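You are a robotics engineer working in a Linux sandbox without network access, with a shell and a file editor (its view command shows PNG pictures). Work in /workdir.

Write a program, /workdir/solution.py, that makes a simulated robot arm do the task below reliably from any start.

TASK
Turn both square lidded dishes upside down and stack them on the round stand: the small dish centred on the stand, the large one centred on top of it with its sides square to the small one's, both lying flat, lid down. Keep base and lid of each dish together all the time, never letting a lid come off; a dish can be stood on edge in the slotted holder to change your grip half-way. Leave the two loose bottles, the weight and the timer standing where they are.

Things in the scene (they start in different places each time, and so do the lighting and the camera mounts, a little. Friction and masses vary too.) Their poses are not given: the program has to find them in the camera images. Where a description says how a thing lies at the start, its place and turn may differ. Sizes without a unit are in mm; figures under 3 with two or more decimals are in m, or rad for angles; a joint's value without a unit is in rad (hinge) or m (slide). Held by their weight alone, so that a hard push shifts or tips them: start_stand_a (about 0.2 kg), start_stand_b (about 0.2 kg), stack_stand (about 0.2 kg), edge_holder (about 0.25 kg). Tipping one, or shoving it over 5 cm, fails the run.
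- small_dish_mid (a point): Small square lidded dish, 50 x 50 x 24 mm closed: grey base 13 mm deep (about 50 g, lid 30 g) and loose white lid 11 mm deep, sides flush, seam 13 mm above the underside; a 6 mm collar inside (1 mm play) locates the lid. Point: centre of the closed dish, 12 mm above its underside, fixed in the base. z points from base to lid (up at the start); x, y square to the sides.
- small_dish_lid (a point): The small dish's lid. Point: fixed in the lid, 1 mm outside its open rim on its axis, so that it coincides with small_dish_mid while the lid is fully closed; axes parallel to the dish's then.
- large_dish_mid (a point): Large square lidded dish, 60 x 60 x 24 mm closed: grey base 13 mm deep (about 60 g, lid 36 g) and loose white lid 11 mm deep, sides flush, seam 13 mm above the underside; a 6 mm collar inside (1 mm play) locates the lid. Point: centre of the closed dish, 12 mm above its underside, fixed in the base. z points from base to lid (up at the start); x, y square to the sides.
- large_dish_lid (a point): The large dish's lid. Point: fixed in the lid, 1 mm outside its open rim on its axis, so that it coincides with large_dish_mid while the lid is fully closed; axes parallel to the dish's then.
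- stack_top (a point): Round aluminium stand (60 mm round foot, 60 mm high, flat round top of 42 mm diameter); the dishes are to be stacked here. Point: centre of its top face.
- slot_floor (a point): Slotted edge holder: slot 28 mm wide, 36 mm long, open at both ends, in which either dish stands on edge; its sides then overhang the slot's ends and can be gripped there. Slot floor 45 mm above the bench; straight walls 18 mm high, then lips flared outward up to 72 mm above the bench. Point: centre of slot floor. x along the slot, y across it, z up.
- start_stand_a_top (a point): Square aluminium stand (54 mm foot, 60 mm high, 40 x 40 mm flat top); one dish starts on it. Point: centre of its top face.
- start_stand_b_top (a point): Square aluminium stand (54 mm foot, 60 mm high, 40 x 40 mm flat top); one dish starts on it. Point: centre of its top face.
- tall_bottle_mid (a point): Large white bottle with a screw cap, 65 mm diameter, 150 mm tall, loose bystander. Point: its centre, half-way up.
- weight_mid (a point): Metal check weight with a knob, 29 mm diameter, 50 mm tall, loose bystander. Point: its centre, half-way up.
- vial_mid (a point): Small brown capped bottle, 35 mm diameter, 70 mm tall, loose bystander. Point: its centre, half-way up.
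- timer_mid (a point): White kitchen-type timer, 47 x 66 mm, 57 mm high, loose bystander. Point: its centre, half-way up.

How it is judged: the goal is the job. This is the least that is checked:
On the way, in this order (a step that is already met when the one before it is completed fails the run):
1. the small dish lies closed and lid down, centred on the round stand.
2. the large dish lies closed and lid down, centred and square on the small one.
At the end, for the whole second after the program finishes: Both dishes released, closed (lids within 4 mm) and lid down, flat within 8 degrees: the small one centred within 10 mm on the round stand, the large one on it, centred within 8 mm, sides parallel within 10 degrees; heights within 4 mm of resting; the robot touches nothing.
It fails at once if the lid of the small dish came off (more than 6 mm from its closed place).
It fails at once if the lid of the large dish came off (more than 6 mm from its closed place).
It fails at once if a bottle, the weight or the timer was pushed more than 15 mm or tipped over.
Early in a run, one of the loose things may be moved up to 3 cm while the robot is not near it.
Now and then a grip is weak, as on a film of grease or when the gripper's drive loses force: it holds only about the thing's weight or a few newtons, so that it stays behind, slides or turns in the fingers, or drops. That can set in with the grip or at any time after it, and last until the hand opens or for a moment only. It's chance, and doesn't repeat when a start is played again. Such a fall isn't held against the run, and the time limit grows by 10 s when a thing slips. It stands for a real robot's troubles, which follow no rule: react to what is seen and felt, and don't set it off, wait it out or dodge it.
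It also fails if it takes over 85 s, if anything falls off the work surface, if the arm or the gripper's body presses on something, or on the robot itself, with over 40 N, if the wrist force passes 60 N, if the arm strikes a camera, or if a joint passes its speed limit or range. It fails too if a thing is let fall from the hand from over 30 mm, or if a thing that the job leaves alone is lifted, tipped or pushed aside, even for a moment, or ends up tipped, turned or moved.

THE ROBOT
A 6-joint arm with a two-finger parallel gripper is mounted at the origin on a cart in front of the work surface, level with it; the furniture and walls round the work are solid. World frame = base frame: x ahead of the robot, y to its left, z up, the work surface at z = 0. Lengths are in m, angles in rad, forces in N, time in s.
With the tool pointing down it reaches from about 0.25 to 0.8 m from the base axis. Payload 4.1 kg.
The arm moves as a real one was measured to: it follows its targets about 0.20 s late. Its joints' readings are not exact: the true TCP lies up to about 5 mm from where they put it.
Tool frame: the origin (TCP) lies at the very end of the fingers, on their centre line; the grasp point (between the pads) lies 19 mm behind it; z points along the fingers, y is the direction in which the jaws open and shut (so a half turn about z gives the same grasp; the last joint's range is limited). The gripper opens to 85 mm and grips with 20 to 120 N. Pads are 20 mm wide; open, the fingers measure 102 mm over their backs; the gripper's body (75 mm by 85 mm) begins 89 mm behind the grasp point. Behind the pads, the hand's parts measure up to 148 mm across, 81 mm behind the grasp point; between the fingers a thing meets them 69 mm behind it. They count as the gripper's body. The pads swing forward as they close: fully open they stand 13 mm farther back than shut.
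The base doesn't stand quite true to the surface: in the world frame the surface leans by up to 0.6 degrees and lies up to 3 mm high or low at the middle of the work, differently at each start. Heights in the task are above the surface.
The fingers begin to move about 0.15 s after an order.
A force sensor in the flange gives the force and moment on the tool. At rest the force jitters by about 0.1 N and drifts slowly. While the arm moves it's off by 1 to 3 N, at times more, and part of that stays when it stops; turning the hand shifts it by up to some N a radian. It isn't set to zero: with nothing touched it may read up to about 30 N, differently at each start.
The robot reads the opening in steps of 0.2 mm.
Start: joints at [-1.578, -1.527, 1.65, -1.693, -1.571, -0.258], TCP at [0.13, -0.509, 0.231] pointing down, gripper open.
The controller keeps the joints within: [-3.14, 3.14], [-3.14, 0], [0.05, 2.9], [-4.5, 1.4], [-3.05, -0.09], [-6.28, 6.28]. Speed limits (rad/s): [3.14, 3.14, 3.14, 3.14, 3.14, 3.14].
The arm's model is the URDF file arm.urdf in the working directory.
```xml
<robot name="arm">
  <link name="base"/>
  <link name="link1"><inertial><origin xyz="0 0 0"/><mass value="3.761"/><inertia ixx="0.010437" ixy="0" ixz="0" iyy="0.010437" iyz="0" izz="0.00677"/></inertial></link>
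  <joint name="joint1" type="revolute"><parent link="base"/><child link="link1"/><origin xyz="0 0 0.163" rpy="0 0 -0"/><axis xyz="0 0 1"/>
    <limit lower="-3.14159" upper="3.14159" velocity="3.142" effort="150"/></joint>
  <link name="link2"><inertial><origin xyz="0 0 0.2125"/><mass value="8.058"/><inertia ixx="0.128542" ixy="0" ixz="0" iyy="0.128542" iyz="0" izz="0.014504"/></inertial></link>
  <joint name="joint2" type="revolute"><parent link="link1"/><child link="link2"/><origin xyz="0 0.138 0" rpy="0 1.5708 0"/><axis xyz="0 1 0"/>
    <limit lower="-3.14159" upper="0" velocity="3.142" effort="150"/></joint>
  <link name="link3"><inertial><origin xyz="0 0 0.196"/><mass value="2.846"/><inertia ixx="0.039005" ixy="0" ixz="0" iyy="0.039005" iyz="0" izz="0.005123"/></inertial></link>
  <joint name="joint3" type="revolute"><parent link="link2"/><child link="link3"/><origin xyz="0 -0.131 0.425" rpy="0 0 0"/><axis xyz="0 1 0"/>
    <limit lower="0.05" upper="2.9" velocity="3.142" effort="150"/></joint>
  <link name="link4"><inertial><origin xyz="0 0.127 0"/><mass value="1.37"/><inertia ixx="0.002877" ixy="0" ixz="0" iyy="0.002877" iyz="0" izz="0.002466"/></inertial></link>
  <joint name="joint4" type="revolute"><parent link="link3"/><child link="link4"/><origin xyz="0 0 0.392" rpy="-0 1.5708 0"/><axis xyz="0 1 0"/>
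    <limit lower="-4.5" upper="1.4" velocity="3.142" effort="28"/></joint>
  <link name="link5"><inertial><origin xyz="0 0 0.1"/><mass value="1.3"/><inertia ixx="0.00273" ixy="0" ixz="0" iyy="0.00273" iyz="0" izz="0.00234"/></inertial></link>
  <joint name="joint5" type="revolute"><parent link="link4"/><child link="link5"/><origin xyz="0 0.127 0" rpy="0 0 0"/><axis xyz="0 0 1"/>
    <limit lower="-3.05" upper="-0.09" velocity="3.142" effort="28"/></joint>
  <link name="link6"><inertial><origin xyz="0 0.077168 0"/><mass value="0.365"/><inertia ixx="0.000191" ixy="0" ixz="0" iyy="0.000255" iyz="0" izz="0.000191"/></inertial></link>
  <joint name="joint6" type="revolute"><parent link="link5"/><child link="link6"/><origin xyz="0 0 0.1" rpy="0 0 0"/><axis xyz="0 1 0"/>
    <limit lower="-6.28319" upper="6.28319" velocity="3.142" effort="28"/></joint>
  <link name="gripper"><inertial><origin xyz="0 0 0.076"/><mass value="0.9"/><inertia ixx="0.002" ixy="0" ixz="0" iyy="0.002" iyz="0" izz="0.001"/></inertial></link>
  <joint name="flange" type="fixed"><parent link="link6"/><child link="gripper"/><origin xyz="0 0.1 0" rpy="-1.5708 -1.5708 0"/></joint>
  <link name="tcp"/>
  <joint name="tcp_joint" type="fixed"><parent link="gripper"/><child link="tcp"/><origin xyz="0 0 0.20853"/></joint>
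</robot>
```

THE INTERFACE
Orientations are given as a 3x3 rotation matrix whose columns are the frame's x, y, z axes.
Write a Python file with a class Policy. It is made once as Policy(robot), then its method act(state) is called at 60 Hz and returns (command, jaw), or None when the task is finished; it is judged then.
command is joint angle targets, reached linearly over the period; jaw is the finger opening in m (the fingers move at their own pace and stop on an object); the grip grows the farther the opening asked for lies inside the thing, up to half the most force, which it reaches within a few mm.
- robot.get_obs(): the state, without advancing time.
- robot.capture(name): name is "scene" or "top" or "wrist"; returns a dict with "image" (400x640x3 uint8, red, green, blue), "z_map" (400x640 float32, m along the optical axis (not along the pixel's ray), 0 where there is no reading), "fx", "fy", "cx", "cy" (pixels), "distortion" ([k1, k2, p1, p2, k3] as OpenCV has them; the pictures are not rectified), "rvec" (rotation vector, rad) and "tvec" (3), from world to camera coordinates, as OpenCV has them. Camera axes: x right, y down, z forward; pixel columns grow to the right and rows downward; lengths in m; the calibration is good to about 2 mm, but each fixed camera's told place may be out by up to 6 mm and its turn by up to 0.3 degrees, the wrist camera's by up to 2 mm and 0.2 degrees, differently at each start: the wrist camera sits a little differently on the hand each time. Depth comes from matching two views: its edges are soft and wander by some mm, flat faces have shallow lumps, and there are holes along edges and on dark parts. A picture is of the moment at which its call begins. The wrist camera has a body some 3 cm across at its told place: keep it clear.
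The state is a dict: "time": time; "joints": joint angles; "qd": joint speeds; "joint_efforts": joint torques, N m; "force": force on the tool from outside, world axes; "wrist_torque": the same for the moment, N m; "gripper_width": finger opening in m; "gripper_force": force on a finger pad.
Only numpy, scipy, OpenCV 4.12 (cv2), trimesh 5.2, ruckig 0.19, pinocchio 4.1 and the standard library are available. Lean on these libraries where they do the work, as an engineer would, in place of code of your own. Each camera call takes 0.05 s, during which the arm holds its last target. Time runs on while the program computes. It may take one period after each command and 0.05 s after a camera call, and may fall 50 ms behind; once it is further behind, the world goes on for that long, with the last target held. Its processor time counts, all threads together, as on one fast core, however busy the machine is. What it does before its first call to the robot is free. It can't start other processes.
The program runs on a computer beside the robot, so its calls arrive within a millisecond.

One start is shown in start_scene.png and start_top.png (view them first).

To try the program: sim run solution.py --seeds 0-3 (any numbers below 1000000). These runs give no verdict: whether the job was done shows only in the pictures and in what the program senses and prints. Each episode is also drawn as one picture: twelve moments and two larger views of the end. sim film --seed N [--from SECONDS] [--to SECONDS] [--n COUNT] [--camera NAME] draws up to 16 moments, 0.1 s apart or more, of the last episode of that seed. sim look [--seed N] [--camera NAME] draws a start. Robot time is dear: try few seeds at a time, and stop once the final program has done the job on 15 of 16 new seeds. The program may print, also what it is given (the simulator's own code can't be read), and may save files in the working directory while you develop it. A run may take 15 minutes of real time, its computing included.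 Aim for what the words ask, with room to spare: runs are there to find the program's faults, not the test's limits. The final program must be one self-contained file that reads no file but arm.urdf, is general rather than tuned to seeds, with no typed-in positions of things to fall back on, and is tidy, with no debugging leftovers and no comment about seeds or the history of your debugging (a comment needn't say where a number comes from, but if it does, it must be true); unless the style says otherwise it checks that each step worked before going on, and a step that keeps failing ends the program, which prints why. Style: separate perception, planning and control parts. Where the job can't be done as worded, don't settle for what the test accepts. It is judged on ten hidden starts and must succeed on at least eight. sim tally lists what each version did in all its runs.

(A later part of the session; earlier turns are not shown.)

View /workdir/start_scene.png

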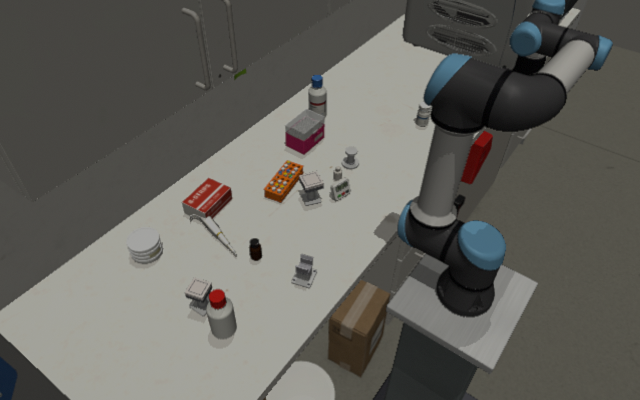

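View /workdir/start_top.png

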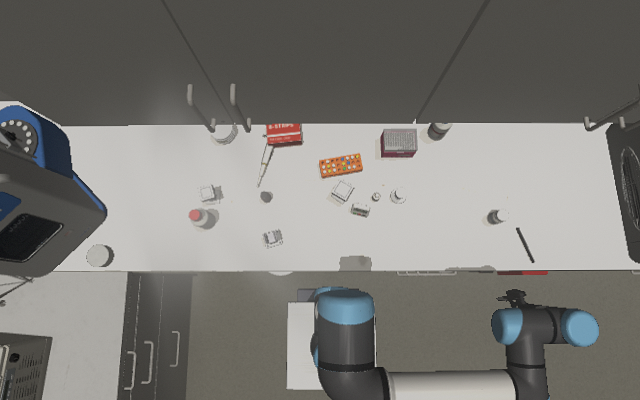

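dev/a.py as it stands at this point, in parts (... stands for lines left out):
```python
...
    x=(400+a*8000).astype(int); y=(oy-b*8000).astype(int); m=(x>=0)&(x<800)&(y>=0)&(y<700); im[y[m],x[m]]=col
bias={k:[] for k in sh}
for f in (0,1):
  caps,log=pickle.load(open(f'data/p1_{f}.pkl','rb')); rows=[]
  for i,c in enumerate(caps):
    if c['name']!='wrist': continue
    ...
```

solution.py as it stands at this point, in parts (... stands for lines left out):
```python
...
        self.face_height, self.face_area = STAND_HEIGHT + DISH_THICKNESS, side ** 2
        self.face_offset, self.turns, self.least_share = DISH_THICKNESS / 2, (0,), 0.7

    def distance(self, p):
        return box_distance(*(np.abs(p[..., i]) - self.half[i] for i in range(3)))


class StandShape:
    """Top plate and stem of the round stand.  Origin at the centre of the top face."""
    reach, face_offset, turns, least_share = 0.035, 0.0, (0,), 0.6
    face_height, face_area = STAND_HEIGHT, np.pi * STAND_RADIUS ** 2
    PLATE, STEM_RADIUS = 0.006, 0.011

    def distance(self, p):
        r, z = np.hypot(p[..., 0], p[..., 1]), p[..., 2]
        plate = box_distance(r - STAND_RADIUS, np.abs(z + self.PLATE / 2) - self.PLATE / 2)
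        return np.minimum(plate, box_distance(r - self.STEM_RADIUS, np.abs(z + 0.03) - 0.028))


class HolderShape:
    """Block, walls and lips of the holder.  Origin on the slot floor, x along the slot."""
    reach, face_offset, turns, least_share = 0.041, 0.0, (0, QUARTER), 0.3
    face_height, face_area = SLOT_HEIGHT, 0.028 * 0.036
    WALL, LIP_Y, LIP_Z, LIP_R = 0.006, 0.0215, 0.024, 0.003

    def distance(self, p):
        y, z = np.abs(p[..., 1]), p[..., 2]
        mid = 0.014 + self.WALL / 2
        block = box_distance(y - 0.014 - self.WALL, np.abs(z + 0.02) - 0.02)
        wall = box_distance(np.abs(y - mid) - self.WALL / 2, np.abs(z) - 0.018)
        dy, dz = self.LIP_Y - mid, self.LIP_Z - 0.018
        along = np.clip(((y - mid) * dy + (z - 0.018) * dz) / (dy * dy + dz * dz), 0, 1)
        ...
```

```bash
cd /workdir; cat > src/1_arm.py <<'E'
class Arm:
    """Kinematics of the arm, and a cover of balls for it and for the hand."""
    # (joint whose frame it is fixed in, x, y, z, radius)
    LINK_BALLS = np.array(
        [(3, 0, 0, z, 0.048) for z in (0.1, 0.16, 0.22, 0.28, 0.34, 0.392)]
        + [(4, 0, y, z, 0.05) for y, z in ((0.06, 0), (0.127, 0), (0.127, -0.02))]
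        + [(5, 0, y, z, 0.048) for y, z in ((0, 0.05), (0, 0.1), (-0.025, 0.1))]
        + [(6, 0, y, 0, 0.046) for y in (0.05, 0.095)])
    FOREARM_BALLS = 6

    def __init__(self):
        beside_program = os.path.join(os.path.dirname(os.path.abspath(__file__)), "arm.urdf")
        self.model = pin.buildModelFromUrdf("arm.urdf" if os.path.exists("arm.urdf") else beside_program)
        self.data = self.model.createData()
        self.tcp_id = self.model.getFrameId("tcp")
        self.mounts = [placement.homogeneous for placement in self.model.jointPlacements][1:]
        self.tool = self.model.frames[self.tcp_id].placement.homogeneous

    def tcp(self, joints):
        pin.framesForwardKinematics(self.model, self.data, np.asarray(joints, float))
        return self.data.oMf[self.tcp_id].homogeneous

    def hand(self, joints):
        frame = self.tcp(joints)
        return np.r_[frame[:3, 3], heading(frame[:3, 1]) + QUARTER, np.arcsin(frame[2, 0])]

    def joints(self, hands):
        """Closed-form elbow-up inverse kinematics for many hand poses; NaN if out of range."""
        offsets = [mount[:3, 3] for mount in self.mounts]
        shoulder, upper, fore, wrist = offsets[0][2], offsets[2][2], offsets[3][2], offsets[5][2]
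        sideways = offsets[1][1] + offsets[2][1] + offsets[4][1]
        last = hand_frames(hands) @ np.linalg.inv(self.tool)
        x, y, z = last[:, :3, 3].T
        with np.errstate(invalid="ignore"):
            q1 = np.arctan2(y, x) - np.arcsin(sideways / np.hypot(x, y))
            c, s = np.cos(q1), np.sin(q1)
            row0 = c[:, None] * last[:, 0] + s[:, None] * last[:, 1]
            row1 = c[:, None] * last[:, 1] - s[:, None] * last[:, 0]
            q5 = -np.arccos(row1[:, 1])
            pitch = np.arctan2(-last[:, 2, 1], row0[:, 1])
            q6 = np.arctan2(-row1[:, 2], -row1[:, 0])
            out, down = row0[:, 3] - wrist * np.sin(pitch), shoulder - z + wrist * np.cos(pitch)
            q3 = np.arccos((out ** 2 + down ** 2 - upper ** 2 - fore ** 2) / (2 * upper * fore))
            q2 = np.arctan2(down, out) - np.arctan2(fore * np.sin(q3), upper + fore * np.cos(q3))
            q4 = wrap(pitch - QUARTER - q2 - q3) - QUARTER
            unwound = q1 - hands[:, 3]
            q = np.c_[q1, q2, q3, q4, q5, unwound + wrap(q6 - unwound)]
            within = ((q > self.model.lowerPositionLimit + 0.1)
                      & (q < self.model.upperPositionLimit - 0.1)).all(1)
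        q[~within] = np.nan
        return q

    def frames(self, joints):
        """Frames of the six joints and of the TCP, each (N, 4, 4)."""
        frames, frame = [], np.eye(4)
        for mount, axis, angles in zip(self.mounts, "zyyyzy", joints.T):
            turn = np.tile(np.eye(4), (len(joints), 1, 1))
            turn[:, :3, :3] = about(axis, angles[:, None])
            frame = frame @ mount @ turn
            frames.append(frame)
        return frames + [frame @ self.tool]

    @staticmethod
    def hand_balls(opening, load):
        """(x, y, z, radius) in the TCP frame; `load` holds the balls of a carried dish."""
        half, back = opening / 2, pad_setback(opening)
        balls = [(0, 0, z, 0.053) for z in (-0.145, -0.18)] + [(0.065, -0.018, -0.19, 0.03)]
        for side in (-1, 1):
            balls += [(0, side * (half + 0.004), -z - back, 0.012) for z in (0.008, 0.025, 0.042, 0.06)]
            balls += [(0, side * (half + 0.006), -0.08 - back, 0.018), (0, side * 0.045, -0.13, 0.028),
                      (0, side * (half + 0.014), -0.1 - back, 0.022), (side * 0.015, 0, -0.12, 0.03)]
        return np.vstack([balls, load]) if load is not None else np.array(balls)

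    def balls(self, frames, opening, load):
        """Centres (N, B, 3) and radii (B) of the balls from the forearm on."""
        hand = self.hand_balls(opening, load)
        groups = [(frames[joint - 1], self.LINK_BALLS[self.LINK_BALLS[:, 0] == joint, 1:])
                  for joint in (3, 4, 5, 6)] + [(frames[6], hand)]
        centres = [local[:, :3] @ f[:, :3, :3].transpose(0, 2, 1) + f[:, None, :3, 3] for f, local in groups]
        return np.concatenate(centres, 1), np.concatenate([local[:, 3] for _, local in groups])

    @staticmethod
    def trunk_balls(frames):
        """Centres (N, B, 3) and radii (B) of the balls of base, shoulder and upper arm."""
        shoulder, axis = frames[1][:, :3, 3], frames[1][:, :3, 2]
        elbow = frames[2][:, :3, 3]
        centres = ([0 * shoulder + z * UP for z in (0.03, 0.1, 0.17)] + [elbow, elbow + 0.06 * frames[2][:, :3, 2]]
                   + [shoulder + length * axis for length in np.linspace(0, 0.425, 7)])
        return np.stack(centres, 1), np.array([0.085] * 3 + [0.068] * 9)


E
python3 - <<'E'
import re
p='/workdir/src/2_perc.py'; s=open(p).read()
s=s.replace("WALL, LIP_Y, LIP_Z, LIP_R = 0.006, 0.0215, 0.024, 0.003","WALL, PILLAR, LIP_Y, LIP_Z, LIP_R = 0.006, 0.016, 0.0212, 0.0243, 0.0027")
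s=s.replace("block = box_distance(y - 0.014 - self.WALL, np.abs(z + 0.02) - 0.02)","block = box_distance(y - self.PILLAR, np.abs(z + 0.02) - 0.02)")
s=s.replace("wall = box_distance(np.abs(y - mid) - self.WALL / 2, np.abs(z) - 0.018)","wall = box_distance(np.abs(y - mid) - self.WALL / 2, np.abs(z - 0.006) - 0.012)")
s=s.replace('''    def distance(self, p):
        return box_distance(*(np.abs(p[..., i]) - self.half[i] for i in range(3)))
''','''    def distance(self, p):
        return box_distance(*(np.abs(p[..., i]) - self.half[i] for i in range(3)))

    def balls(self, pose):
        steps = np.array([-1, 0, 1]) * (self.side / 2 - 0.009)
        centres = np.array([(x, y, 0) for x in steps for y in steps])
        return np.c_[apply(pose, centres), np.full(len(centres), 0.016)]
''')
s+='''def best_detection(views, shape, taken):
    """The pose that the views support best, away from the places already taken."""
    found = [(order, fit) for order, view in enumerate(views) for fit in detect(view, shape)
             if fit.agreement > 0.85 and fit.seen > 0.6
             and all(np.linalg.norm((fit.pose - other)[:2, 3]) > 0.045 for other in taken)]
    if not found:
        return None
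    places = np.array([fit.pose[:2, 3] for _, fit in found])
    scores = np.array([(fit.agreement - 0.8) * fit.seen for _, fit in found])
    together = cdist(places, places) < 0.006
    return found[np.argmax(together @ scores + scores)][1].pose


def relocate(view, shape, expected, freedom=STANDING):
    """A thing's pose, measured afresh near where it is expected; None if it is not there."""
    fits = [fit_shape(view, shape, expected, freedom)]
    if fits[0].agreement < 0.9 and freedom is STANDING:
        fits += detect(view, shape, near=expected[:3, 3])
    best = max(fits, key=lambda fit: fit.agreement * fit.good)
    return best.pose if best.good else None


def measure_in_hand(view, shape, expected):
    """The dish's pose in the TCP frame, searched for further afield if it has slipped."""
    def squared(pose):
        """Between the pads a dish can only slide and turn about the jaw axis."""
        local = np.linalg.inv(view.tcp) @ pose
        turn = wrap(lid_angle(local) - lid_angle(expected))
        return make_pose(local[:3, 3], about("y", turn) @ expected[:3, :3])

    fit = fit_shape(view, shape, view.tcp @ expected, LOOSE)
    if fit.agreement < 0.9:
        shifts, turns = np.linspace(-0.02, 0.02, 5), np.radians(np.linspace(-60, 60, 7))
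        guesses = [view.tcp @ make_pose(expected[:3, 3] + [x, 0, z], about("y", turn) @ expected[:3, :3])
                   for x, z, turn in itertools.product(shifts, shifts, turns)]
        window = view.window(guesses[len(guesses) // 2][:3, 3], shape.reach + 0.025)
        points = view.points[window][view.solid[window]]
        local = relative_to(view.tcp, points)
        points = thinned(points[(np.abs(local[:, 1]) < shape.side / 2 - 0.004)
                                & (np.linalg.norm(local - expected[:3, 3], axis=1) < shape.reach + 0.02)], 300)
        guesses.sort(key=lambda pose: np.minimum(np.abs(shape.distance(relative_to(pose, points))), 0.008).sum())
        fit = max([fit] + [fit_shape(view, shape, pose, LOOSE) for pose in guesses[:4]],
                  key=lambda candidate: candidate.agreement * candidate.good)
    return squared(fit.pose) if fit.good else None


def lid_angle(in_hand):
    """Direction of the lid's normal about the jaw axis, counted like the hand's slant."""
    return np.arctan2(in_hand[0, 2], in_hand[2, 2])


@dataclass(eq=False)
class Site:
    """A place the hand works at.  To the planner it is an upright cylinder."""
    pose: np.ndarray
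    radius: float
    top: float


class ObstacleMap:
    """Heights of whatever stands on the bench, and the outline of what hangs over it."""
    CELL, CORNER, SIZE = 0.005, np.array([0.15, -1.0]), (170, 400)
    LEVELS = np.r_[np.arange(0.02, 0.205, 0.01), 0.23, 0.27, 0.32, 0.38, 0.46]

    def __init__(self):
        self.heights = np.zeros(self.SIZE, np.float32)
        self.centres = self.CORNER + (np.moveaxis(np.indices(self.SIZE), 0, -1) + 0.5) * self.CELL
        self.overhang = np.array([[np.inf, np.inf]])
        self.bench = Plane(np.zeros(3))
        self.sites = []
        self._distances = None

    def _cells(self, points):
        cells = np.floor((points[..., :2] - self.CORNER) / self.CELL).astype(int)
        cells = np.clip(cells, 0, np.array(self.SIZE) - 1)
        return cells[..., 0], cells[..., 1]

    def _footprint(self, site):
        return np.linalg.norm(self.centres - site.pose[:2, 3], axis=-1) < site.radius + 0.005

    def measure_overhang(self, views):
        """The nearest x of the wall cupboards at each height; the arm must be parked aside."""
        points = np.vstack([view.points[view.solid] for view in views])
        points = points[(points[:, 0] > 0.4) & (np.abs(points[:, 1]) < 0.7) & (points[:, 2] > self.LEVELS[-1])]
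        rows = []
        for z in np.arange(self.LEVELS[-1], 0.9, 0.02):
            band = np.sort(points[(points[:, 2] >= z) & (points[:, 2] < z + 0.02), 0])
            if len(band) > 20:
                rows.append((band[8], z))
        self.overhang = np.array(rows or self.overhang)

    def update(self, view, robot_centres, robot_radii, coarse):
        """Drop what the view sees through and add what it sees.  A coarse view (a fixed
        camera) only adds things well away from the known ones."""
        standing = np.nonzero(self.heights)
        tops = np.c_[self.centres[standing], self.heights[standing] - 0.004]
        tops[:, 2] -= view.bench.height_of(tops * [1, 1, 0])
        rows, columns, depths, inside = view.project(tops)
        nearest = cv2.erode(view.depth, np.ones((9, 9) if coarse else (5, 5), np.uint8))
        self.heights[standing] *= ~(inside & (nearest[rows, columns] > 1.01 * depths + 0.012))

        step = 1 if coarse else 2
        points = view.points[::step, ::step][view.solid[::step, ::step]]
        heights = view.bench.height_of(points)
        far_corner = self.CORNER + np.array(self.SIZE) * self.CELL
        keep = ((heights > (0.025 if coarse else 0.013)) & (heights < self.LEVELS[-1])
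                & (points[:, :2] > self.CORNER).all(1) & (points[:, :2] < far_corner).all(1))
        points, heights = points[keep], heights[keep]
        keep = (cdist(points, robot_centres) - robot_radii).min(1) > (0.035 if coarse else 0.015)
        seen = np.zeros_like(self.heights)
        np.maximum.at(seen, self._cells(points[keep]), heights[keep])
        if coarse:
            known = self.heights.copy()
            for site in self.sites:
                known[self._footprint(site)] = site.top + 0.03
            seen[seen < cv2.dilate(known, np.ones((7, 7), np.uint8)) + 0.015] = 0
        self.heights = np.maximum(self.heights, seen)
        self._distances = None

    def gaps(self, centres, radii, ignore=()):
        """Distance from balls to the nearest obstacle, leaving out the sites in `ignore`."""
        if self._distances is None:
            heights = self.heights.copy()
            for site in self.sites:
                heights[self._footprint(site)] = 0
            self._distances = np.dstack([
                cv2.distanceTransform((heights <= below).astype(np.uint8), cv2.DIST_L2, 5)
                for below in np.r_[0, self.LEVELS[:-1]]]).clip(0, 1e3) * self.CELL
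        z = self.bench.height_of(centres)
        above = np.maximum(z[..., None] - self.LEVELS, 0).astype(np.float32)
        gaps = np.sqrt((self._distances[self._cells(centres)] ** 2 + above ** 2).min(-1))
        short = np.maximum(self.overhang - centres[..., None, ::2], 0)
        gaps = np.minimum(gaps, np.sqrt((short ** 2).sum(-1).min(-1)))
        for site in self.sites:
            if site not in ignore:
                beside = np.linalg.norm(centres[..., :2] - site.pose[:2, 3], axis=-1) - site.radius
                gaps = np.minimum(gaps, box_distance(beside, z - site.top))
        return gaps - radii


'''
open(p,'w').write(s)
E
cat > src/3_plan.py <<'E'
# ======================================================================================
# Planning
# ======================================================================================

LID_UP, ON_EDGE, LID_DOWN = np.pi, QUARTER, 0.0    # hand slant + lid angle
SLANTS = np.radians([25, 35, 45, 55, 65])
MAX_SLANT = np.radians(73)
HOVER = 0.045           # height of a carried dish over its resting place
LEAST_GAP = 0.004       # between the balls that cover the robot and any obstacle
WANTED_GAP = 0.04


def grip_offset(shape, flat_slant, depth):
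    """Centre of a gripped dish in the TCP frame.  `flat_slant` is the hand's slant while the
    dish lies flat; the pads' lowest corner is then `depth` below the dish's centre."""
    axes = hand_frames([0, 0, 0, 0, flat_slant])[:3, :3]
    corner = np.array([0.005 * np.tan(flat_slant), 0, -depth])
    return -(corner @ axes + [np.sign(flat_slant) * PAD_HALF_WIDTH, 0, pad_setback(shape.side)])


def hand_at(centre, offset, yaw, slant):
    """The hand pose that puts the point `offset` of the TCP frame at `centre`."""
    return np.r_[centre - hand_frames([0, 0, 0, yaw, slant])[:3, :3] @ offset, yaw, slant]


def backed_off(hand):
    """Where the open hand waits before a grip and after a release."""
    return hand + np.r_[0.018 * UP - 0.055 * hand_frames(hand)[:3, 2], 0, 0]


def open_width(shape):
    return min(shape.side + 0.022, JAW_MAX)


def nearest_winding(yaw, present):
    """The same yaw, reached by the shortest turn that keeps the last joint in range."""
    yaw = present + wrap(yaw - present)
    return yaw - np.sign(yaw) * 2 * np.pi if abs(yaw) > 4.4 else yaw


def spline(controls, count):
    controls = np.asarray(controls, float)
    degree = min(3, len(controls) - 1)
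    knots = np.r_[[0] * degree, np.linspace(0, 1, len(controls) - degree + 1), [1] * degree]
    return BSpline(knots, controls, degree)(np.linspace(0, 1, count))


@dataclass
class Spot:
    """Where a dish rests or is to rest, and the hand's yaws that suit it."""
    site: Site
    centre: np.ndarray
    attitude: float
    yaws: np.ndarray


@dataclass
class Transfer:
    """How a dish is to be gripped, and with which yaw it is to be put down."""
    cost: float
    pick_yaw: float
    slant: float
    offset: np.ndarray
    place_yaw: float


class Planner:
    def __init__(self, arm, obstacles):
        self.arm, self.obstacles = arm, obstacles

    def clearance(self, hands, opening, load=None, ignore=()):
        """Least gap to the surroundings or to the robot itself at each hand pose."""
        joints = self.arm.joints(hands)
        reachable = ~np.isnan(joints[:, 0])
        joints = np.nan_to_num(joints)
        frames = self.arm.frames(joints)
        centres, radii = self.arm.balls(frames, opening, load)
        gaps = self.obstacles.gaps(centres, radii, ignore).min(1)
        bulky = radii > 0.02
        gaps = np.minimum(gaps, (self.obstacles.bench.height_of(centres) - radii)[:, bulky].min(1))

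        def between(a, a_radii, b, b_radii):
            apart = np.linalg.norm(a[:, :, None] - b[:, None], axis=-1)
            return (apart - a_radii[:, None] - b_radii).min((1, 2))

        forearm, links = self.arm.FOREARM_BALLS, len(self.arm.LINK_BALLS)
        own = np.minimum(
            between(centres[:, forearm:], radii[forearm:], *self.arm.trunk_balls(frames)),
            between(centres[:, links:], radii[links:], centres[:, :forearm], radii[:forearm]))
        # Keep away from a stretched elbow and from a wrist over the base, too.
        posture = np.minimum(0.1 * (joints[:, 2] - 0.25), np.hypot(*frames[5][:, :2, 3].T) - 0.16)
        return np.where(reachable, np.minimum.reduce([gaps, own, posture]), -1.0)

    @staticmethod
    def _crowding(gaps):
        return np.where(gaps < LEAST_GAP, 1000, 0) + 12 * np.maximum(1 - gaps / WANTED_GAP, 0) ** 2

    def _station_costs(self, shape, spot, grips):
        """Cost, by yaw and grip, of working at a spot; `grips` are (slant, offset) pairs."""
        hands = [hand_at(spot.centre, offset, nearest_winding(yaw, 0), slant)
                 for yaw in spot.yaws for slant, offset in grips]
        poses = np.array([(hand, raised(hand, HOVER), backed_off(hand)) for hand in hands])
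        gaps = self.clearance(poses.reshape(-1, 5), open_width(shape), ignore=[spot.site])
        return self._crowding(gaps.reshape(len(spot.yaws), len(grips), 3).min(2))

    def transfer(self, shape, source, target, present_yaw, later_costs=None):
        """The best grip for taking a dish from one spot to another.  `later_costs` rates
        each of the target's yaws by what has to follow."""
        turn = target.attitude - source.attitude
        slants = SLANTS if turn else -SLANTS
        if source.attitude == ON_EDGE:      # the stack is narrower than the dish on it
            offsets = [grip_offset(shape, slant + turn, 0.013) for slant in slants]
        else:                               # a stand's corners may jut out under the dish
            offsets = [grip_offset(shape, slant, 0.0095) for slant in slants]
        picks = self._station_costs(shape, source, list(zip(slants, offsets)))
        places = self._station_costs(shape, target, list(zip(slants + turn, offsets)))
        if later_costs is not None:
            places += np.array(later_costs)[:, None]
        options = []
        for i, j, k in np.ndindex(len(source.yaws), len(target.yaws), len(slants)):
            pick_yaw = nearest_winding(source.yaws[i], present_yaw)
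            place_yaw = nearest_winding(target.yaws[j], pick_yaw)
            cost = (picks[i, k] + places[j, k] + 0.3 * abs(pick_yaw - present_yaw)
                    + 0.6 * abs(place_yaw - pick_yaw) + 10 * (abs(slants[k]) - np.pi / 4) ** 2)
            options.append(Transfer(cost, pick_yaw, slants[k], offsets[k], place_yaw))
        return min(options, key=lambda option: option.cost)

    def placement(self, shape, target, in_hand, present_yaw):
        """The best hand pose for putting down a dish that has moved in the fingers."""
        slant = wrap(target.attitude - lid_angle(in_hand))
        if abs(slant) > MAX_SLANT:
            return None
        yaws = np.array([nearest_winding(yaw, present_yaw) for yaw in target.yaws])
        costs = self._station_costs(shape, target, [(slant, in_hand[:3, 3])])[:, 0]
        best = np.argmin(costs + 3 * np.abs(yaws - present_yaw))
        return hand_at(target.centre, in_hand[:3, 3], yaws[best], slant) if costs[best] < 1000 else None

    def route(self, start, goal, opening, load=None):
        """A smooth, free path between two hand poses: an arch, as low as is safe."""
        def arch(height, shift, phase, upright):
            controls = start + np.array([0, 0, 0.5, 1, 1])[:, None] * (goal - start)
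            controls[1:4, 2] = np.maximum(controls[1:4, 2], height)
            controls[1:4, :2] += np.array([0.3, 1, 0.3])[:, None] * shift
            controls[1:4, 3] = start[3] + np.array([0.1, phase, 0.9]) * (goal - start)[3]
            controls[1:4, 4] *= 1 - upright * np.array([0.6, 1, 0.6])
            return controls

        lowest = min(start[2], goal[2])
        heights = lowest + np.array([0, 0.03, 0.06, 0.09, 0.12, 0.16])
        usual = [arch(height, np.array([shift, 0]), 0.5, upright)
                 for height in heights for shift in (0, -0.09) for upright in (0, 0.7)]
        random = np.random.default_rng(0)
        unusual = [arch(lowest + random.uniform(0, 0.22), random.uniform([-0.22, -0.15], [0.1, 0.15]),
                        random.uniform(0, 1), random.uniform(-0.2, 1)) for _ in range(120)]
        ends = self.clearance(np.array([start, goal]), opening, load).min()
        best_cost, best_controls, best_gap = np.inf, None, -1
        for batch in (usual, unusual[:40], unusual[40:]):
            paths = np.array([spline(controls, 28) for controls in batch])
            gaps = self.clearance(paths.reshape(-1, 5), opening, load).reshape(len(batch), -1)
            lengths = np.linalg.norm(np.diff(paths, axis=1) * [1, 1, 1, 0.15, 0.15], axis=2).sum(1)
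            least = gaps.min(1)
            costs = (3 * lengths + 10 * (np.maximum(1 - gaps / 0.05, 0) ** 2).mean(1)
                     + 100 * np.maximum(0.02 - least, 0))
            pick = np.argmin(costs)
            if costs[pick] < best_cost:
                best_cost, best_controls, best_gap = costs[pick], batch[pick], least[pick]
            if best_gap > min(0.015, ends - 0.003):
                break
        if best_gap < min(LEAST_GAP, ends - 0.003) or best_gap < -0.02:
            raise StepFailed("no free path for the hand")
        return best_controls


@dataclass
class Pace:
    speed: float            # of the TCP
    joint_speed: float
    ramp: float             # time to reach full speed
    swerve: float           # acceleration of the TCP in bends


FREE = Pace(0.55, 1.8, 0.35, 2.5)
CARRY = Pace(0.35, 1.4, 0.5, 1.2)
NEAR = Pace(0.12, 1.3, 0.25, 1.0)
GENTLE = Pace(0.05, 0.5, 0.2, 0.5)
CREEP = Pace(0.007, 0.1, 0.05, 0.5)


def timed(arm, path, pace):
    """Hand poses and joint targets, one per period, along a densely sampled path."""
    joints = arm.joints(path)
    if np.isnan(joints).any():
        raise StepFailed("a pose is out of the arm's reach")
    bends = np.linalg.norm(np.diff(path[:, :3], 2, axis=0), axis=1)
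    needs = np.c_[np.linalg.norm(np.diff(path[:, :3], axis=0), axis=1) / pace.speed,
                  np.abs(np.diff(joints, axis=0)) / (pace.joint_speed * np.array([1, 1, 1, 1, 1, 1.25])),
                  np.sqrt(np.r_[bends[0], bends] / pace.swerve)]
    progress = np.r_[0, np.cumsum(np.linalg.norm(needs, 4, axis=1) + 1e-6)]
    request, profile = ruckig.InputParameter(1), ruckig.Trajectory(1)
    request.current_position, request.target_position = [0.0], [progress[-1]]
    request.max_velocity, request.max_acceleration = [1.0], [1.3 / pace.ramp]
    request.max_jerk = [6 / pace.ramp ** 2]
    ruckig.Ruckig(1).calculate(request, profile)
    times = np.linspace(0, profile.duration, int(profile.duration / PERIOD) + 2)[1:]
    reached = [profile.at_time(time)[0][0] for time in times]
    hands = np.column_stack([np.interp(reached, progress, column) for column in path.T])
    return hands, arm.joints(hands)


E
cat > src/4_ctrl.py <<'E'
# ======================================================================================
# Control
# ======================================================================================

class Controller:
    """Moves arm and jaw.  Its motions are generators that yield one command per period."""
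    FIRM_GRIP = 15.0
    TOUCH_FORCE = 3.0
    BUMP_FORCE = 15.0

    def __init__(self, arm, state):
        self.arm, self.state = arm, state
        self.target = np.array(state["joints"], float)
        self.hand = arm.hand(self.target)
        self.jaw = JAW_MAX

    def command(self):
        return self.target, self.jaw

    def wait(self, duration):
        for _ in range(round(duration / PERIOD)):
            yield self.command()

    def settle(self, tolerance=0.002):
        """Wait for the arm to catch up with its target."""
        for _ in range(round(0.8 / PERIOD)):
            if np.abs(self.state["joints"] - self.target).max() < tolerance:
                return
            yield self.command()

    def follow(self, path, pace, stop=None):
        """Run along a path.  Returns False if `stop` cut it short."""
        for self.hand, self.target in zip(*timed(self.arm, path, pace)):
            yield self.command()
            if stop is not None and stop():
                return False
        return True

    def move(self, *controls, pace, stop=None):
        """Go from the present pose along the spline with these further control points."""
        return (yield from self.follow(spline([self.hand, *controls], 100), pace, stop))

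    def halt(self):
        """Draw the target back to where the lagging arm is now."""
        here = self.arm.hand(self.state["joints"])
        here[3] = self.hand[3] + wrap(here[3] - self.hand[3])
        yield from self.move(here, pace=Pace(0.3, 1.5, 0.03, 50.0))
        yield from self.settle()

    def force_watch(self, limit, direction=None):
        """A test for the force having changed by more than `limit` from now."""
        rest, recent = np.array(self.state["force"]), []

        def exceeded():
            recent.append(self.state["force"] - rest)
            change = np.mean(recent[-3:], axis=0)
            return (np.linalg.norm(change) if direction is None else change @ direction) > limit
        return exceeded

    def guarded_move(self, *controls, pace):
        """Like move, but halts at a bump.  Returns whether the end was reached."""
        reached = yield from self.move(*controls, pace=pace, stop=self.force_watch(self.BUMP_FORCE))
        if not reached:
            yield from self.halt()
        return reached

    def touch_down(self, travel):
        """Creep down until the load is felt to rest.  Returns whether it was."""
        touched = not (yield from self.move(raised(self.hand, -travel), pace=CREEP,
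                                            stop=self.force_watch(self.TOUCH_FORCE, UP)))
        if touched:
            yield from self.halt()
        return touched

    def holds(self, width):
        return abs(self.state["gripper_width"] - width) < 0.003

    def grips_firmly(self, width):
        return self.holds(width) and self.state["gripper_force"] > self.FIRM_GRIP

    def _ramp_jaw(self, opening, speed):
        count = int(abs(opening - self.jaw) / speed / PERIOD) + 1
        for self.jaw in np.linspace(self.jaw, opening, count + 1)[1:]:
            yield self.command()

    def grip(self, width):
        """Close on a thing of this width, slowly at the last.  Returns whether it is held."""
        yield from self._ramp_jaw(width + 0.006, 0.15)
        yield from self._ramp_jaw(width - 0.002, 0.04)
        yield from self._ramp_jaw(width - 0.012, 0.08)
        yield from self.wait(0.25)
        return self.grips_firmly(width)

    def release(self, width, opening):
        self.jaw = max(self.jaw, width - 0.004)
        yield from self._ramp_jaw(width + 0.003, 0.04)
        self.jaw = opening
        for _ in range(round(1.0 / PERIOD)):
            if self.state["gripper_width"] > opening - 0.008:
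                return
            yield self.command()
        raise StepFailed("the hand does not open")


E
cat > src/5_task.py <<'E'
# ======================================================================================
# Task
# ======================================================================================

class Retry(Exception):
    """This attempt failed, but the hand is open and the dish can be tried again."""


@dataclass(eq=False)
class Dish:
    name: str
    shape: DishShape
    pose: np.ndarray = None
    site: Site = None
    in_hand: np.ndarray = None      # pose in the TCP frame while it is carried

    @property
    def attitude(self):
        return (LID_DOWN, ON_EDGE, LID_UP)[round(self.pose[2, 2]) + 1]


def square_yaws(pose):
    """The four yaws that are square to a flat dish."""
    return heading(pose[:3, 0]) + QUARTER * np.arange(4)


class Task:
    ATTEMPTS = 4
    TEST_LIFT = 0.004
    SURVEY = [(0.39, y, 0.21, 0, 0.3) for y in (-0.3, 0.0, 0.3)]
    SECOND_SURVEY = [(0.33, y, 0.21, 0, 0.15) for y in (0.45, 0.15, -0.15, -0.45)]

    def __init__(self, robot, arm, control):
        self.robot, self.arm, self.control = robot, arm, control
        self.obstacles = ObstacleMap()
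        self.planner = Planner(arm, self.obstacles)
        self.small, self.large = (Dish(name, DishShape(DISH_SIDES[name])) for name in ("small", "large"))
        self.holder = self.stack = None

    def report(self, message):
        print(f"{self.control.state['time']:5.1f} s  {message}")

    def run(self):
        try:
            yield from self.survey()
            for dish in (self.small, self.large):
                yield from self.turn_over(dish)
            self.report("both dishes are stacked")
        except StepFailed as failure:
            self.report(f"giving up: {failure}")
        yield from self.control.settle()

    # ---- looking ----

    def load(self):
        for dish in (self.small, self.large):
            if dish.in_hand is not None:
                return dish.shape.balls(dish.in_hand)
        return None

    def capture(self, camera="wrist", update_map=True):
        state = self.robot.get_obs()
        view = View(self.robot.capture(camera), self.arm.tcp(state["joints"]), state["gripper_width"])
        if update_map:
            frames = self.arm.frames(np.array([state["joints"]]))
            centres, radii = self.arm.balls(frames, view.opening, self.load())
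            trunk_centres, trunk_radii = self.arm.trunk_balls(frames)
            self.obstacles.update(view, np.r_[centres[0], trunk_centres[0]], np.r_[radii, trunk_radii],
                                  coarse=camera != "wrist")
        return view

    def look(self, update_map=True):
        yield from self.control.settle()
        return self.capture(update_map=update_map)

    def survey(self):
        """Map the bench and find the dishes, the holder and the round stand."""
        fixed = [self.capture(camera) for camera in ("top", "scene")]
        self.obstacles.measure_overhang(fixed)
        shapes = {"large dish": self.large.shape, "small dish": self.small.shape,
                  "holder": HolderShape(), "round stand": StandShape()}
        views, poses = [], {}
        for sweep in (self.SURVEY, self.SECOND_SURVEY):
            for hand in sweep:
                yield from self.travel(np.array(hand), refresh=False)
                yield from self.control.settle(0.01)
                views.append(self.capture())
            for name, shape in shapes.items():
                if name not in poses and (pose := best_detection(views, shape, poses.values())) is not None:
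                    poses[name] = pose
            if len(poses) == len(shapes):
                break
        else:
            raise StepFailed("cannot find the " + " or the ".join(set(shapes) - set(poses)))
        self.obstacles.bench = Plane.fit(np.vstack([view.points[::9, ::9][view.solid[::9, ::9]] for view in views]))
        for dish in (self.small, self.large):
            dish.pose = poses[f"{dish.name} dish"]
            dish.site = Site(dish.pose, dish.shape.side / np.sqrt(2), STAND_HEIGHT + DISH_THICKNESS)
        self.holder = Site(poses["holder"], 0.030, HOLDER_HEIGHT)
        self.stack = Site(poses["round stand"], STAND_RADIUS + 0.003, STAND_HEIGHT)
        self.obstacles.sites = [self.small.site, self.large.site, self.holder, self.stack]
        self.report("found everything")

    # ---- where dishes rest ----

    def resting_spot(self, dish):
        yaws = np.array([heading(dish.pose[:3, 2])]) if dish.attitude == ON_EDGE else square_yaws(dish.pose)
        return Spot(dish.site, dish.pose[:3, 3], dish.attitude, yaws)

    def holder_spot(self, dish):
        pose = self.holder.pose
        return Spot(self.holder, apply(pose, UP * dish.shape.side / 2), ON_EDGE,
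                    heading(pose[:3, 1]) + np.array([0, np.pi]))

    def stack_spot(self, dish):
        if dish is self.small:
            return Spot(self.stack, self.stack.pose[:3, 3] + UP * DISH_THICKNESS / 2, LID_DOWN,
                        np.radians(np.arange(0, 360, 10)))
        return Spot(self.stack, self.small.pose[:3, 3] + UP * DISH_THICKNESS, LID_DOWN,
                    square_yaws(self.small.pose))

    def measure_support(self, view, dish, site):
        """Measure afresh what the dish is to be put on.  Returns whether it was seen."""
        if site is self.stack and dish is self.large:
            pose = relocate(view, self.small.shape, self.small.pose, LOOSE)
            self.small.pose = self.small.pose if pose is None else pose
        else:
            pose = relocate(view, HolderShape() if site is self.holder else StandShape(), site.pose)
            site.pose = site.pose if pose is None else pose
        return pose is not None

    def note_lifted(self, dish):
        if dish.site is self.holder:
            self.holder.top = HOLDER_HEIGHT
        else:
            dish.site.top -= DISH_THICKNESS

    def note_resting(self, dish, site, pose):
        dish.pose, dish.site, dish.in_hand = pose, site, None
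        if site is self.holder:
            site.top = SLOT_HEIGHT + dish.shape.side
        else:
            site.top += DISH_THICKNESS
            site.radius = max(site.radius, dish.shape.side / np.sqrt(2))

    # ---- moving ----

    def travel(self, goal, refresh=True):
        if refresh:
            for camera in ("top", "scene"):
                self.capture(camera)
        load = self.load()
        opening = max(self.control.jaw, self.control.state["gripper_width"])
        controls = self.planner.route(self.control.hand, goal, opening, load)
        yield from self.control.move(*controls[1:], pace=FREE if load is None else CARRY)

    def withdraw(self):
        yield from self.control.move(backed_off(self.control.hand), pace=NEAR)

    def turn_over(self, dish):
        """Bring a dish, from however it lies, lid down onto the stack."""
        failures = 0
        while not self.is_stacked(dish):
            try:
                yield from self.advance(dish)
            except Retry as reason:
                failures += 1
                self.report(f"{dish.name} dish: {reason}")
                if failures >= self.ATTEMPTS:
                    raise StepFailed(f"the {dish.name} dish keeps failing") from reason
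        self.report(f"{dish.name} dish is on the stack")

    def is_stacked(self, dish):
        if dish.site is not self.stack or dish.pose[2, 2] > -np.cos(np.radians(5)):
            return False
        error = dish.pose[:3, 3] - self.stack_spot(dish).centre
        twist = wrap(heading(dish.pose[:3, 0]) - heading(self.small.pose[:3, 0]), QUARTER)
        self.report(f"off centre by {1000 * np.hypot(*error[:2]):.1f} mm, in height by {1000 * error[2]:.1f} mm, "
                    f"in turn by {np.degrees(twist):.1f} degrees")
        return np.hypot(*error[:2]) < 0.005 and abs(error[2]) < 0.004 and abs(twist) < np.radians(6)

    def plan(self, dish):
        """The next transfer for a dish, and the function that gives its destination."""
        source, present = self.resting_spot(dish), self.control.hand[3]
        destination, later = self.stack_spot, None
        if dish.attitude == LID_UP:
            destination, slot = self.holder_spot, self.holder_spot(dish)
            later = [self.planner.transfer(dish.shape, Spot(slot.site, slot.centre, ON_EDGE, [yaw]),
                                           self.stack_spot(dish), wrap(yaw)).cost for yaw in slot.yaws]
        transfer = self.planner.transfer(dish.shape, source, destination(dish), present, later)
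        if transfer.cost >= 1000:
            raise StepFailed(f"no room for the hand to move the {dish.name} dish")
        return transfer, destination

    def advance(self, dish):
        """One transfer: a dish that is lid up goes to the holder, any other to the stack."""
        transfer, destination = yield from self.reach_for(dish)
        yield from self.pick_up(dish)
        yield from self.carry(dish, destination, transfer.place_yaw)
        yield from self.put_down(dish, destination)

    def grip_pose(self, dish, transfer):
        yaws = transfer.pick_yaw + wrap(self.resting_spot(dish).yaws - transfer.pick_yaw)
        yaw = yaws[np.argmin(np.abs(yaws - transfer.pick_yaw))]
        return hand_at(dish.pose[:3, 3], transfer.offset, yaw, transfer.slant)

    def measure_dish(self, view, dish):
        pose = relocate(view, dish.shape, dish.pose, STANDING if dish.site not in (self.holder, self.stack) else LOOSE)
        if pose is None:
            raise StepFailed(f"the {dish.name} dish is not where it should be")
        shift = np.linalg.norm((pose - dish.pose)[:2, 3])
        dish.pose = pose
        if dish.site not in (self.holder, self.stack):
            dish.site.pose = pose
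        return shift

    def reach_for(self, dish):
        """Bring the open pads to either side of a dish."""
        control = self.control
        control.jaw = open_width(dish.shape)
        transfer, destination = self.plan(dish)
        grip = self.grip_pose(dish, transfer)
        astride = np.linalg.norm(control.hand[:3] - dish.pose[:3, 3]) < 0.03
        if astride and abs(grip[3] - control.hand[3]) < 0.2:
            centre = dish.pose[:3, 3]
            offset = relative_to(hand_frames(control.hand), centre)
            swing = np.linspace(np.r_[offset, control.hand[3:]], np.r_[transfer.offset, grip[3:]], 100)
            yield from control.follow(np.array([hand_at(centre, row[:3], *row[3:]) for row in swing]), NEAR)
            self.measure_dish((yield from self.look()), dish)
        else:
            if astride:
                yield from self.withdraw()
            for _ in range(self.ATTEMPTS):
                yield from self.travel(backed_off(grip))
                shift = self.measure_dish((yield from self.look()), dish)
                grip = self.grip_pose(dish, transfer)
                gap = self.planner.clearance(np.array([grip]), control.jaw, ignore=[dish.site])[0]
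                if shift < 0.008 and gap > LEAST_GAP:
                    break
                transfer, destination = self.plan(dish)
                grip = self.grip_pose(dish, transfer)
            else:
                raise StepFailed(f"cannot line up with the {dish.name} dish")
        grip = self.grip_pose(dish, transfer)
        far = np.linalg.norm(grip[:3] - control.hand[:3]) > 0.03
        if not (yield from control.guarded_move(*([backed_off(grip)] if far else []), grip, pace=NEAR)):
            yield from self.withdraw()
            raise Retry("the hand bumped into something")
        yield from control.settle(0.006)
        return transfer, destination

    def pick_up(self, dish):
        """Grip, prove the grip with a lift too short to unseat the lid, then lift clear."""
        control, side = self.control, dish.shape.side
        start = control.hand
        firm = yield from control.grip(side)
        if firm:
            view = self.capture(update_map=False)
            before = measure_in_hand(view, dish.shape, np.linalg.inv(view.tcp) @ dish.pose)
            firm = before is not None
        if firm:
            yield from control.move(raised(start, self.TEST_LIFT), pace=GENTLE)
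            yield from control.settle(0.001)
            after = measure_in_hand(self.capture(update_map=False), dish.shape, before)
            firm = after is not None and control.grips_firmly(side) and slippage(before, after) < 0.0015
        if not firm:
            yield from control.move(start, pace=GENTLE)
            yield from control.settle()
            yield from control.release(side, open_width(dish.shape))
            raise Retry("the grip did not hold")
        dish.in_hand = after
        self.note_lifted(dish)
        yield from control.move(raised(start, HOVER), pace=NEAR)

    def place_pose(self, dish, spot, yaw):
        """The hand pose that rests the dish on the spot, with the suitable yaw nearest `yaw`."""
        if not (spot.site is self.stack and dish is self.small):
            turns = wrap(spot.yaws - yaw)
            yaw += turns[np.argmin(np.abs(turns))]
        return hand_at(spot.centre, dish.in_hand[:3, 3], yaw, wrap(spot.attitude - lid_angle(dish.in_hand)))

    def check_load(self, view, dish):
        measured = measure_in_hand(view, dish.shape, dish.in_hand) if self.control.holds(dish.shape.side) else None
        if measured is None:
            raise StepFailed(f"the {dish.name} dish has fallen")
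        slip = slippage(dish.in_hand, measured)
        if slip > 0.003:
            self.report(f"{dish.name} dish has slipped by {1000 * slip:.0f} mm in the fingers")
        dish.in_hand = measured

    def carry(self, dish, destination, yaw):
        """Bring the dish over its destination, until the camera finds the two lined up."""
        control = self.control
        place = self.place_pose(dish, destination(dish), yaw)
        for _ in range(self.ATTEMPTS):
            yield from self.travel(raised(place, HOVER))
            view = yield from self.look()
            self.check_load(view, dish)
            seen = self.measure_support(view, dish, destination(dish).site)
            spot = destination(dish)
            place = self.place_pose(dish, spot, control.hand[3])
            gap = self.planner.clearance(np.array([place]), open_width(dish.shape), ignore=[spot.site])[0]
            error = np.abs(raised(place, HOVER) - control.hand)
            if gap < LEAST_GAP or abs(place[4]) > MAX_SLANT:
                place = self.planner.placement(dish.shape, spot, dish.in_hand, control.hand[3])
                if place is None:
                    raise StepFailed(f"no room for the hand to put the {dish.name} dish down")
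            elif seen and error[:3].max() < 0.01 and error[3:].max() < 0.1:
                return
        raise StepFailed(f"cannot line the {dish.name} dish up with its destination")

    def put_down(self, dish, destination):
        control, spot = self.control, destination(dish)
        place = self.place_pose(dish, spot, control.hand[3])
        yield from control.guarded_move(raised(place, HOVER), raised(place, 0.03), raised(place, 0.003), pace=GENTLE)
        view = yield from self.look(update_map=False)
        self.check_load(view, dish)
        touched = yield from control.touch_down(0.007)
        pose = self.arm.tcp(control.state["joints"]) @ dish.in_hand
        self.report(f"touched {touched} {np.round(1000 * (pose[:3, 3] - spot.centre), 1)}")
        yield from control.release(dish.shape.side, open_width(dish.shape))
        self.note_resting(dish, spot.site, pose)
        if spot.site is self.stack:
            yield from self.withdraw()
            self.measure_dish((yield from self.look()), dish)


class Policy:
    def __init__(self, robot):
        self.robot, self.arm = robot, Arm()
        self.control = self.steps = None

    def act(self, state):
        if self.steps is None:
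            self.control = Controller(self.arm, state)
            self.steps = Task(self.robot, self.arm, self.control).run()
        self.control.state = state
        return next(self.steps, None)
E
python3 - <<'E'
p='/workdir/src/2_perc.py'; s=open(p).read()
s=s.replace('''@dataclass(eq=False)
class Site:''','''def slippage(before, after):
    """About how far a dish's rim has moved in the fingers between two measurements."""
    turn = abs(wrap(lid_angle(after) - lid_angle(before)))
    return max(np.linalg.norm((after - before)[:3:2, 3]), 0.025 * turn)


@dataclass(eq=False)
class Site:''')
open(p,'w').write(s)
E
cat > dev/tail.py <<'E'


# ---- dev logging ----
import pickle, traceback, time as _time
_Policy = Policy
class _Rob:
    def __init__(s, r): s.r=r; s.caps=[]
    def get_obs(s): return s.r.get_obs()
    def capture(s, n):
        st=s.r.get_obs(); c=s.r.capture(n); s.caps.append(dict(c, st=st, name=n)); return c
def _wrapfn(name, fmt):
    f=globals()[name]
    def g(*a, **k):
        r=f(*a, **k); _EV.append((_T[0], name, fmt(r, *a, **k))); return r
    globals()[name]=g
_EV=[]; _T=[0]
_wrapfn('fit_shape', lambda r,v,sh,g,*a,**k: f"{type(sh).__name__} {getattr(sh,'side','')} p {np.round(r.pose[:3,3]*1e3,1)} d {np.round((r.pose-g)[:3,3]*1e3,1)} rot {np.round(np.degrees(Rotation.from_matrix(r.pose[:3,:3]@g[:3,:3].T).as_rotvec()),1)} ag {r.agreement:.2f} seen {r.seen:.2f}")
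_wrapfn('measure_in_hand', lambda r,*a: 'None' if r is None else f"{np.round(r[:3,3]*1e3,1)} {np.degrees(lid_angle(r)):.1f}")
_r0=Planner.route
def _route(s,a,b,o,l=None):
    t=_time.process_time(); c=_r0(s,a,b,o,l); g=s.clearance(spline(c,50),o,l)
    _EV.append((_T[0],'route',f"to {np.round(b,3)} zmax {spline(c,50)[:,2].max():.3f} gap {g.min()*1e3:.0f} at {g.argmin()} cpu {_time.process_time()-t:.2f}")); return c
Planner.route=_route
_p0=Task.plan
def _plan(s,*a):
    r=_p0(s,*a); _EV.append((_T[0],'plan',str(r[0]))); return r
Task.plan=_plan
class Policy(_Policy):
    def __init__(s, robot): super().__init__(_Rob(robot)); s.log=[]; s.n=len(os.listdir('/workdir/runs')); s.f=open(f'/workdir/runs/r{s.n}_{os.getpid()}.pkl','wb'); print('log',s.f.name); s.k=0
    def flush(s):
        pickle.dump((s.robot.caps,s.log,list(_EV)),s.f); s.f.flush(); s.robot.caps=[]; s.log=[]; _EV.clear()
    def act(s, st):
        _T[0]=st['time']
        try: o=super().act(st)
        except Exception: traceback.print_exc(); print(traceback.format_exc()); o=None
        s.log.append((st,o))
        if o is None or s.robot.caps or len(s.log)>=15: s.flush()
        return o
E
cat > dev/build.sh <<'E'
cd /workdir; mkdir -p runs; cat src/*.py > solution.py; cat solution.py dev/tail.py > dev_run.py
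E
cat > dev/rl.py <<'E'
import pickle,glob,sys,numpy as np
def load(n):
    f=open(glob.glob(f'/workdir/runs/r{n}_*')[0],'rb'); C,L,E=[],[],[]
    while True:
        try: c,l,e=pickle.load(f)
        except Exception: break
        C+=c;L+=l;E+=e
    return C,L,E
if __name__=='__main__':
    C,L,E=load(sys.argv[1]); t0=float(sys.argv[2]) if len(sys.argv)>2 else 0; t1=float(sys.argv[3]) if len(sys.argv)>3 else 999
    for t,n,m in E:
        if t0<=t<=t1: print(f'{t:5.2f} {n} {m}')
E
sh dev/build.sh
cat > dev/a.py <<'E'
import sys,time; sys.path[:0]=['dev','.']
import pickle
from solution import *
np.set_printoptions(precision=3,suppress=True,linewidth=200)
arm=Arm()
H=np.array([[.45,.1,.1,y,s] for y in (-4,-2,0,1,3.1) for s in (-1,0,.8)]); q=arm.joints(H)
print(max(np.abs(arm.tcp(a)-hand_frames(h)).max() for a,h in zip(q,H)), np.abs(arm.frames(q)[6]-hand_frames(H)).max())
for f in (0,1):
    caps,log=pickle.load(open(f'data/p1_{f}.pkl','rb'))
    class R:
        i=0
        def get_obs(s): return s.st
        def capture(s,n): return s.c
    r=R(); st=log[0][0]; ctl=Controller(arm,st); T=Task(r,arm,ctl)
    seq=[caps[i] for i in (1,0,3,5,7)]
    c0=T.capture
    def cap(camera='wrist',update_map=True):
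        r.c=seq.pop(0); r.st=r.c['st']; t=time.time(); v=c0(camera); print('cap',time.time()-t); return v
    T.capture=cap
    n=0;t=time.time()
    for o in T.survey(): ctl.state=dict(st,joints=o[0]); n+=1
    print(n/60,time.time()-t,T.obstacles.overhang.T)
    for d in (T.small,):
        t=time.time(); p=T.plan(d); print(p[0],time.time()-t)
        t=time.time(); c=T.planner.route(ctl.hand,backed_off(T.grip_pose(d,p[0])),.07); print(c,time.time()-t,T.planner.clearance(spline(c,20),.07))
    cv2.imwrite(f'h{f}.png',cv2.resize(cv2.applyColorMap((T.obstacles.heights[::-1,::-1]/.2*255).clip(0,255).astype('u1'),cv2.COLORMAP_TURBO),None,fx=3,fy=3,interpolation=0))
cv2.imwrite('m.png',np.vstack([cv2.imread(f'h{f}.png') for f in (0,1)]))
E
OMP_NUM_THREADS=1 python3 dev/a.py
```

View /workdir/m.png

```text
7.3419923333527005e-06 nan
cap 0.08309006690979004
cap 0.0892188549041748
cap 0.03888130187988281
cap 0.018365859985351562
cap 0.017742633819580078
  0.0 s  found everything
3.566666666666667 0.6225380897521973 [[0.601 0.574 0.568 0.569 0.569 0.569 0.571 0.57  0.57  0.571 0.585 0.604 0.604 0.605 0.606 0.606 0.61  0.611]
 [0.54  0.56  0.58  0.6   0.62  0.64  0.66  0.68  0.7   0.72  0.74  0.76  0.78  0.8   0.82  0.84  0.86  0.88 ]]
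Transfer(cost=np.float64(1.57676192580031), pick_yaw=np.float64(0.4287513915340875), slant=np.float64(0.7853981633974483), offset=array([-0.007, -0.   , -0.013]), place_yaw=np.float64(-1.2916909546031508)) 0.0977022647857666
[[ 0.39   0.3    0.21  -0.     0.3  ]
 [ 0.363  0.3    0.21   0.043  0.3  ]
 [ 0.372 -0.038  0.166  0.214  0.543]
 [ 0.508 -0.377  0.151  0.386  0.785]
 [ 0.535 -0.377  0.121  0.429  0.785]] 0.04455995559692383 [0.095 0.095 0.096 0.097 0.1   0.104 0.11  0.1   0.088 0.091 0.099 0.087 0.084 0.061 0.064 0.057 0.056 0.059 0.052 0.043]
cap 0.029564857482910156
cap 0.0485987663269043
cap 0.020009279251098633
cap 0.01695418357849121
cap 0.014995574951171875
  0.0 s  found everything
3.566666666666667 0.5495376586914062 [[0.61  0.601 0.575 0.572 0.571 0.57  0.572 0.572 0.57  0.571 0.574 0.584 0.604 0.605 0.605 0.605 0.605 0.609 0.609]
 [0.52  0.54  0.56  0.58  0.6   0.62  0.64  0.66  0.68  0.7   0.72  0.74  0.76  0.78  0.8   0.82  0.84  0.86  0.88 ]]
Transfer(cost=np.float64(5.513918258657493), pick_yaw=np.float64(-2.9601291857164416), slant=np.float64(0.7853981633974483), offset=array([-0.007, -0.   , -0.013]), place_yaw=np.float64(-1.107476309876267)) 0.09319448471069336
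[[ 0.39   0.3    0.21   0.     0.3  ]
 [ 0.363  0.3    0.21  -0.296  0.174]
 [ 0.4    0.05   0.165 -1.48   0.163]
 [ 0.564 -0.2    0.119 -2.664  0.456]
 [ 0.591 -0.2    0.119 -2.96   0.785]] 0.03851318359375 [0.095 0.094 0.094 0.093 0.093 0.092 0.092 0.09  0.089 0.087 0.083 0.074 0.063 0.037 0.031 0.04  0.035 0.033 0.034 0.037]
```

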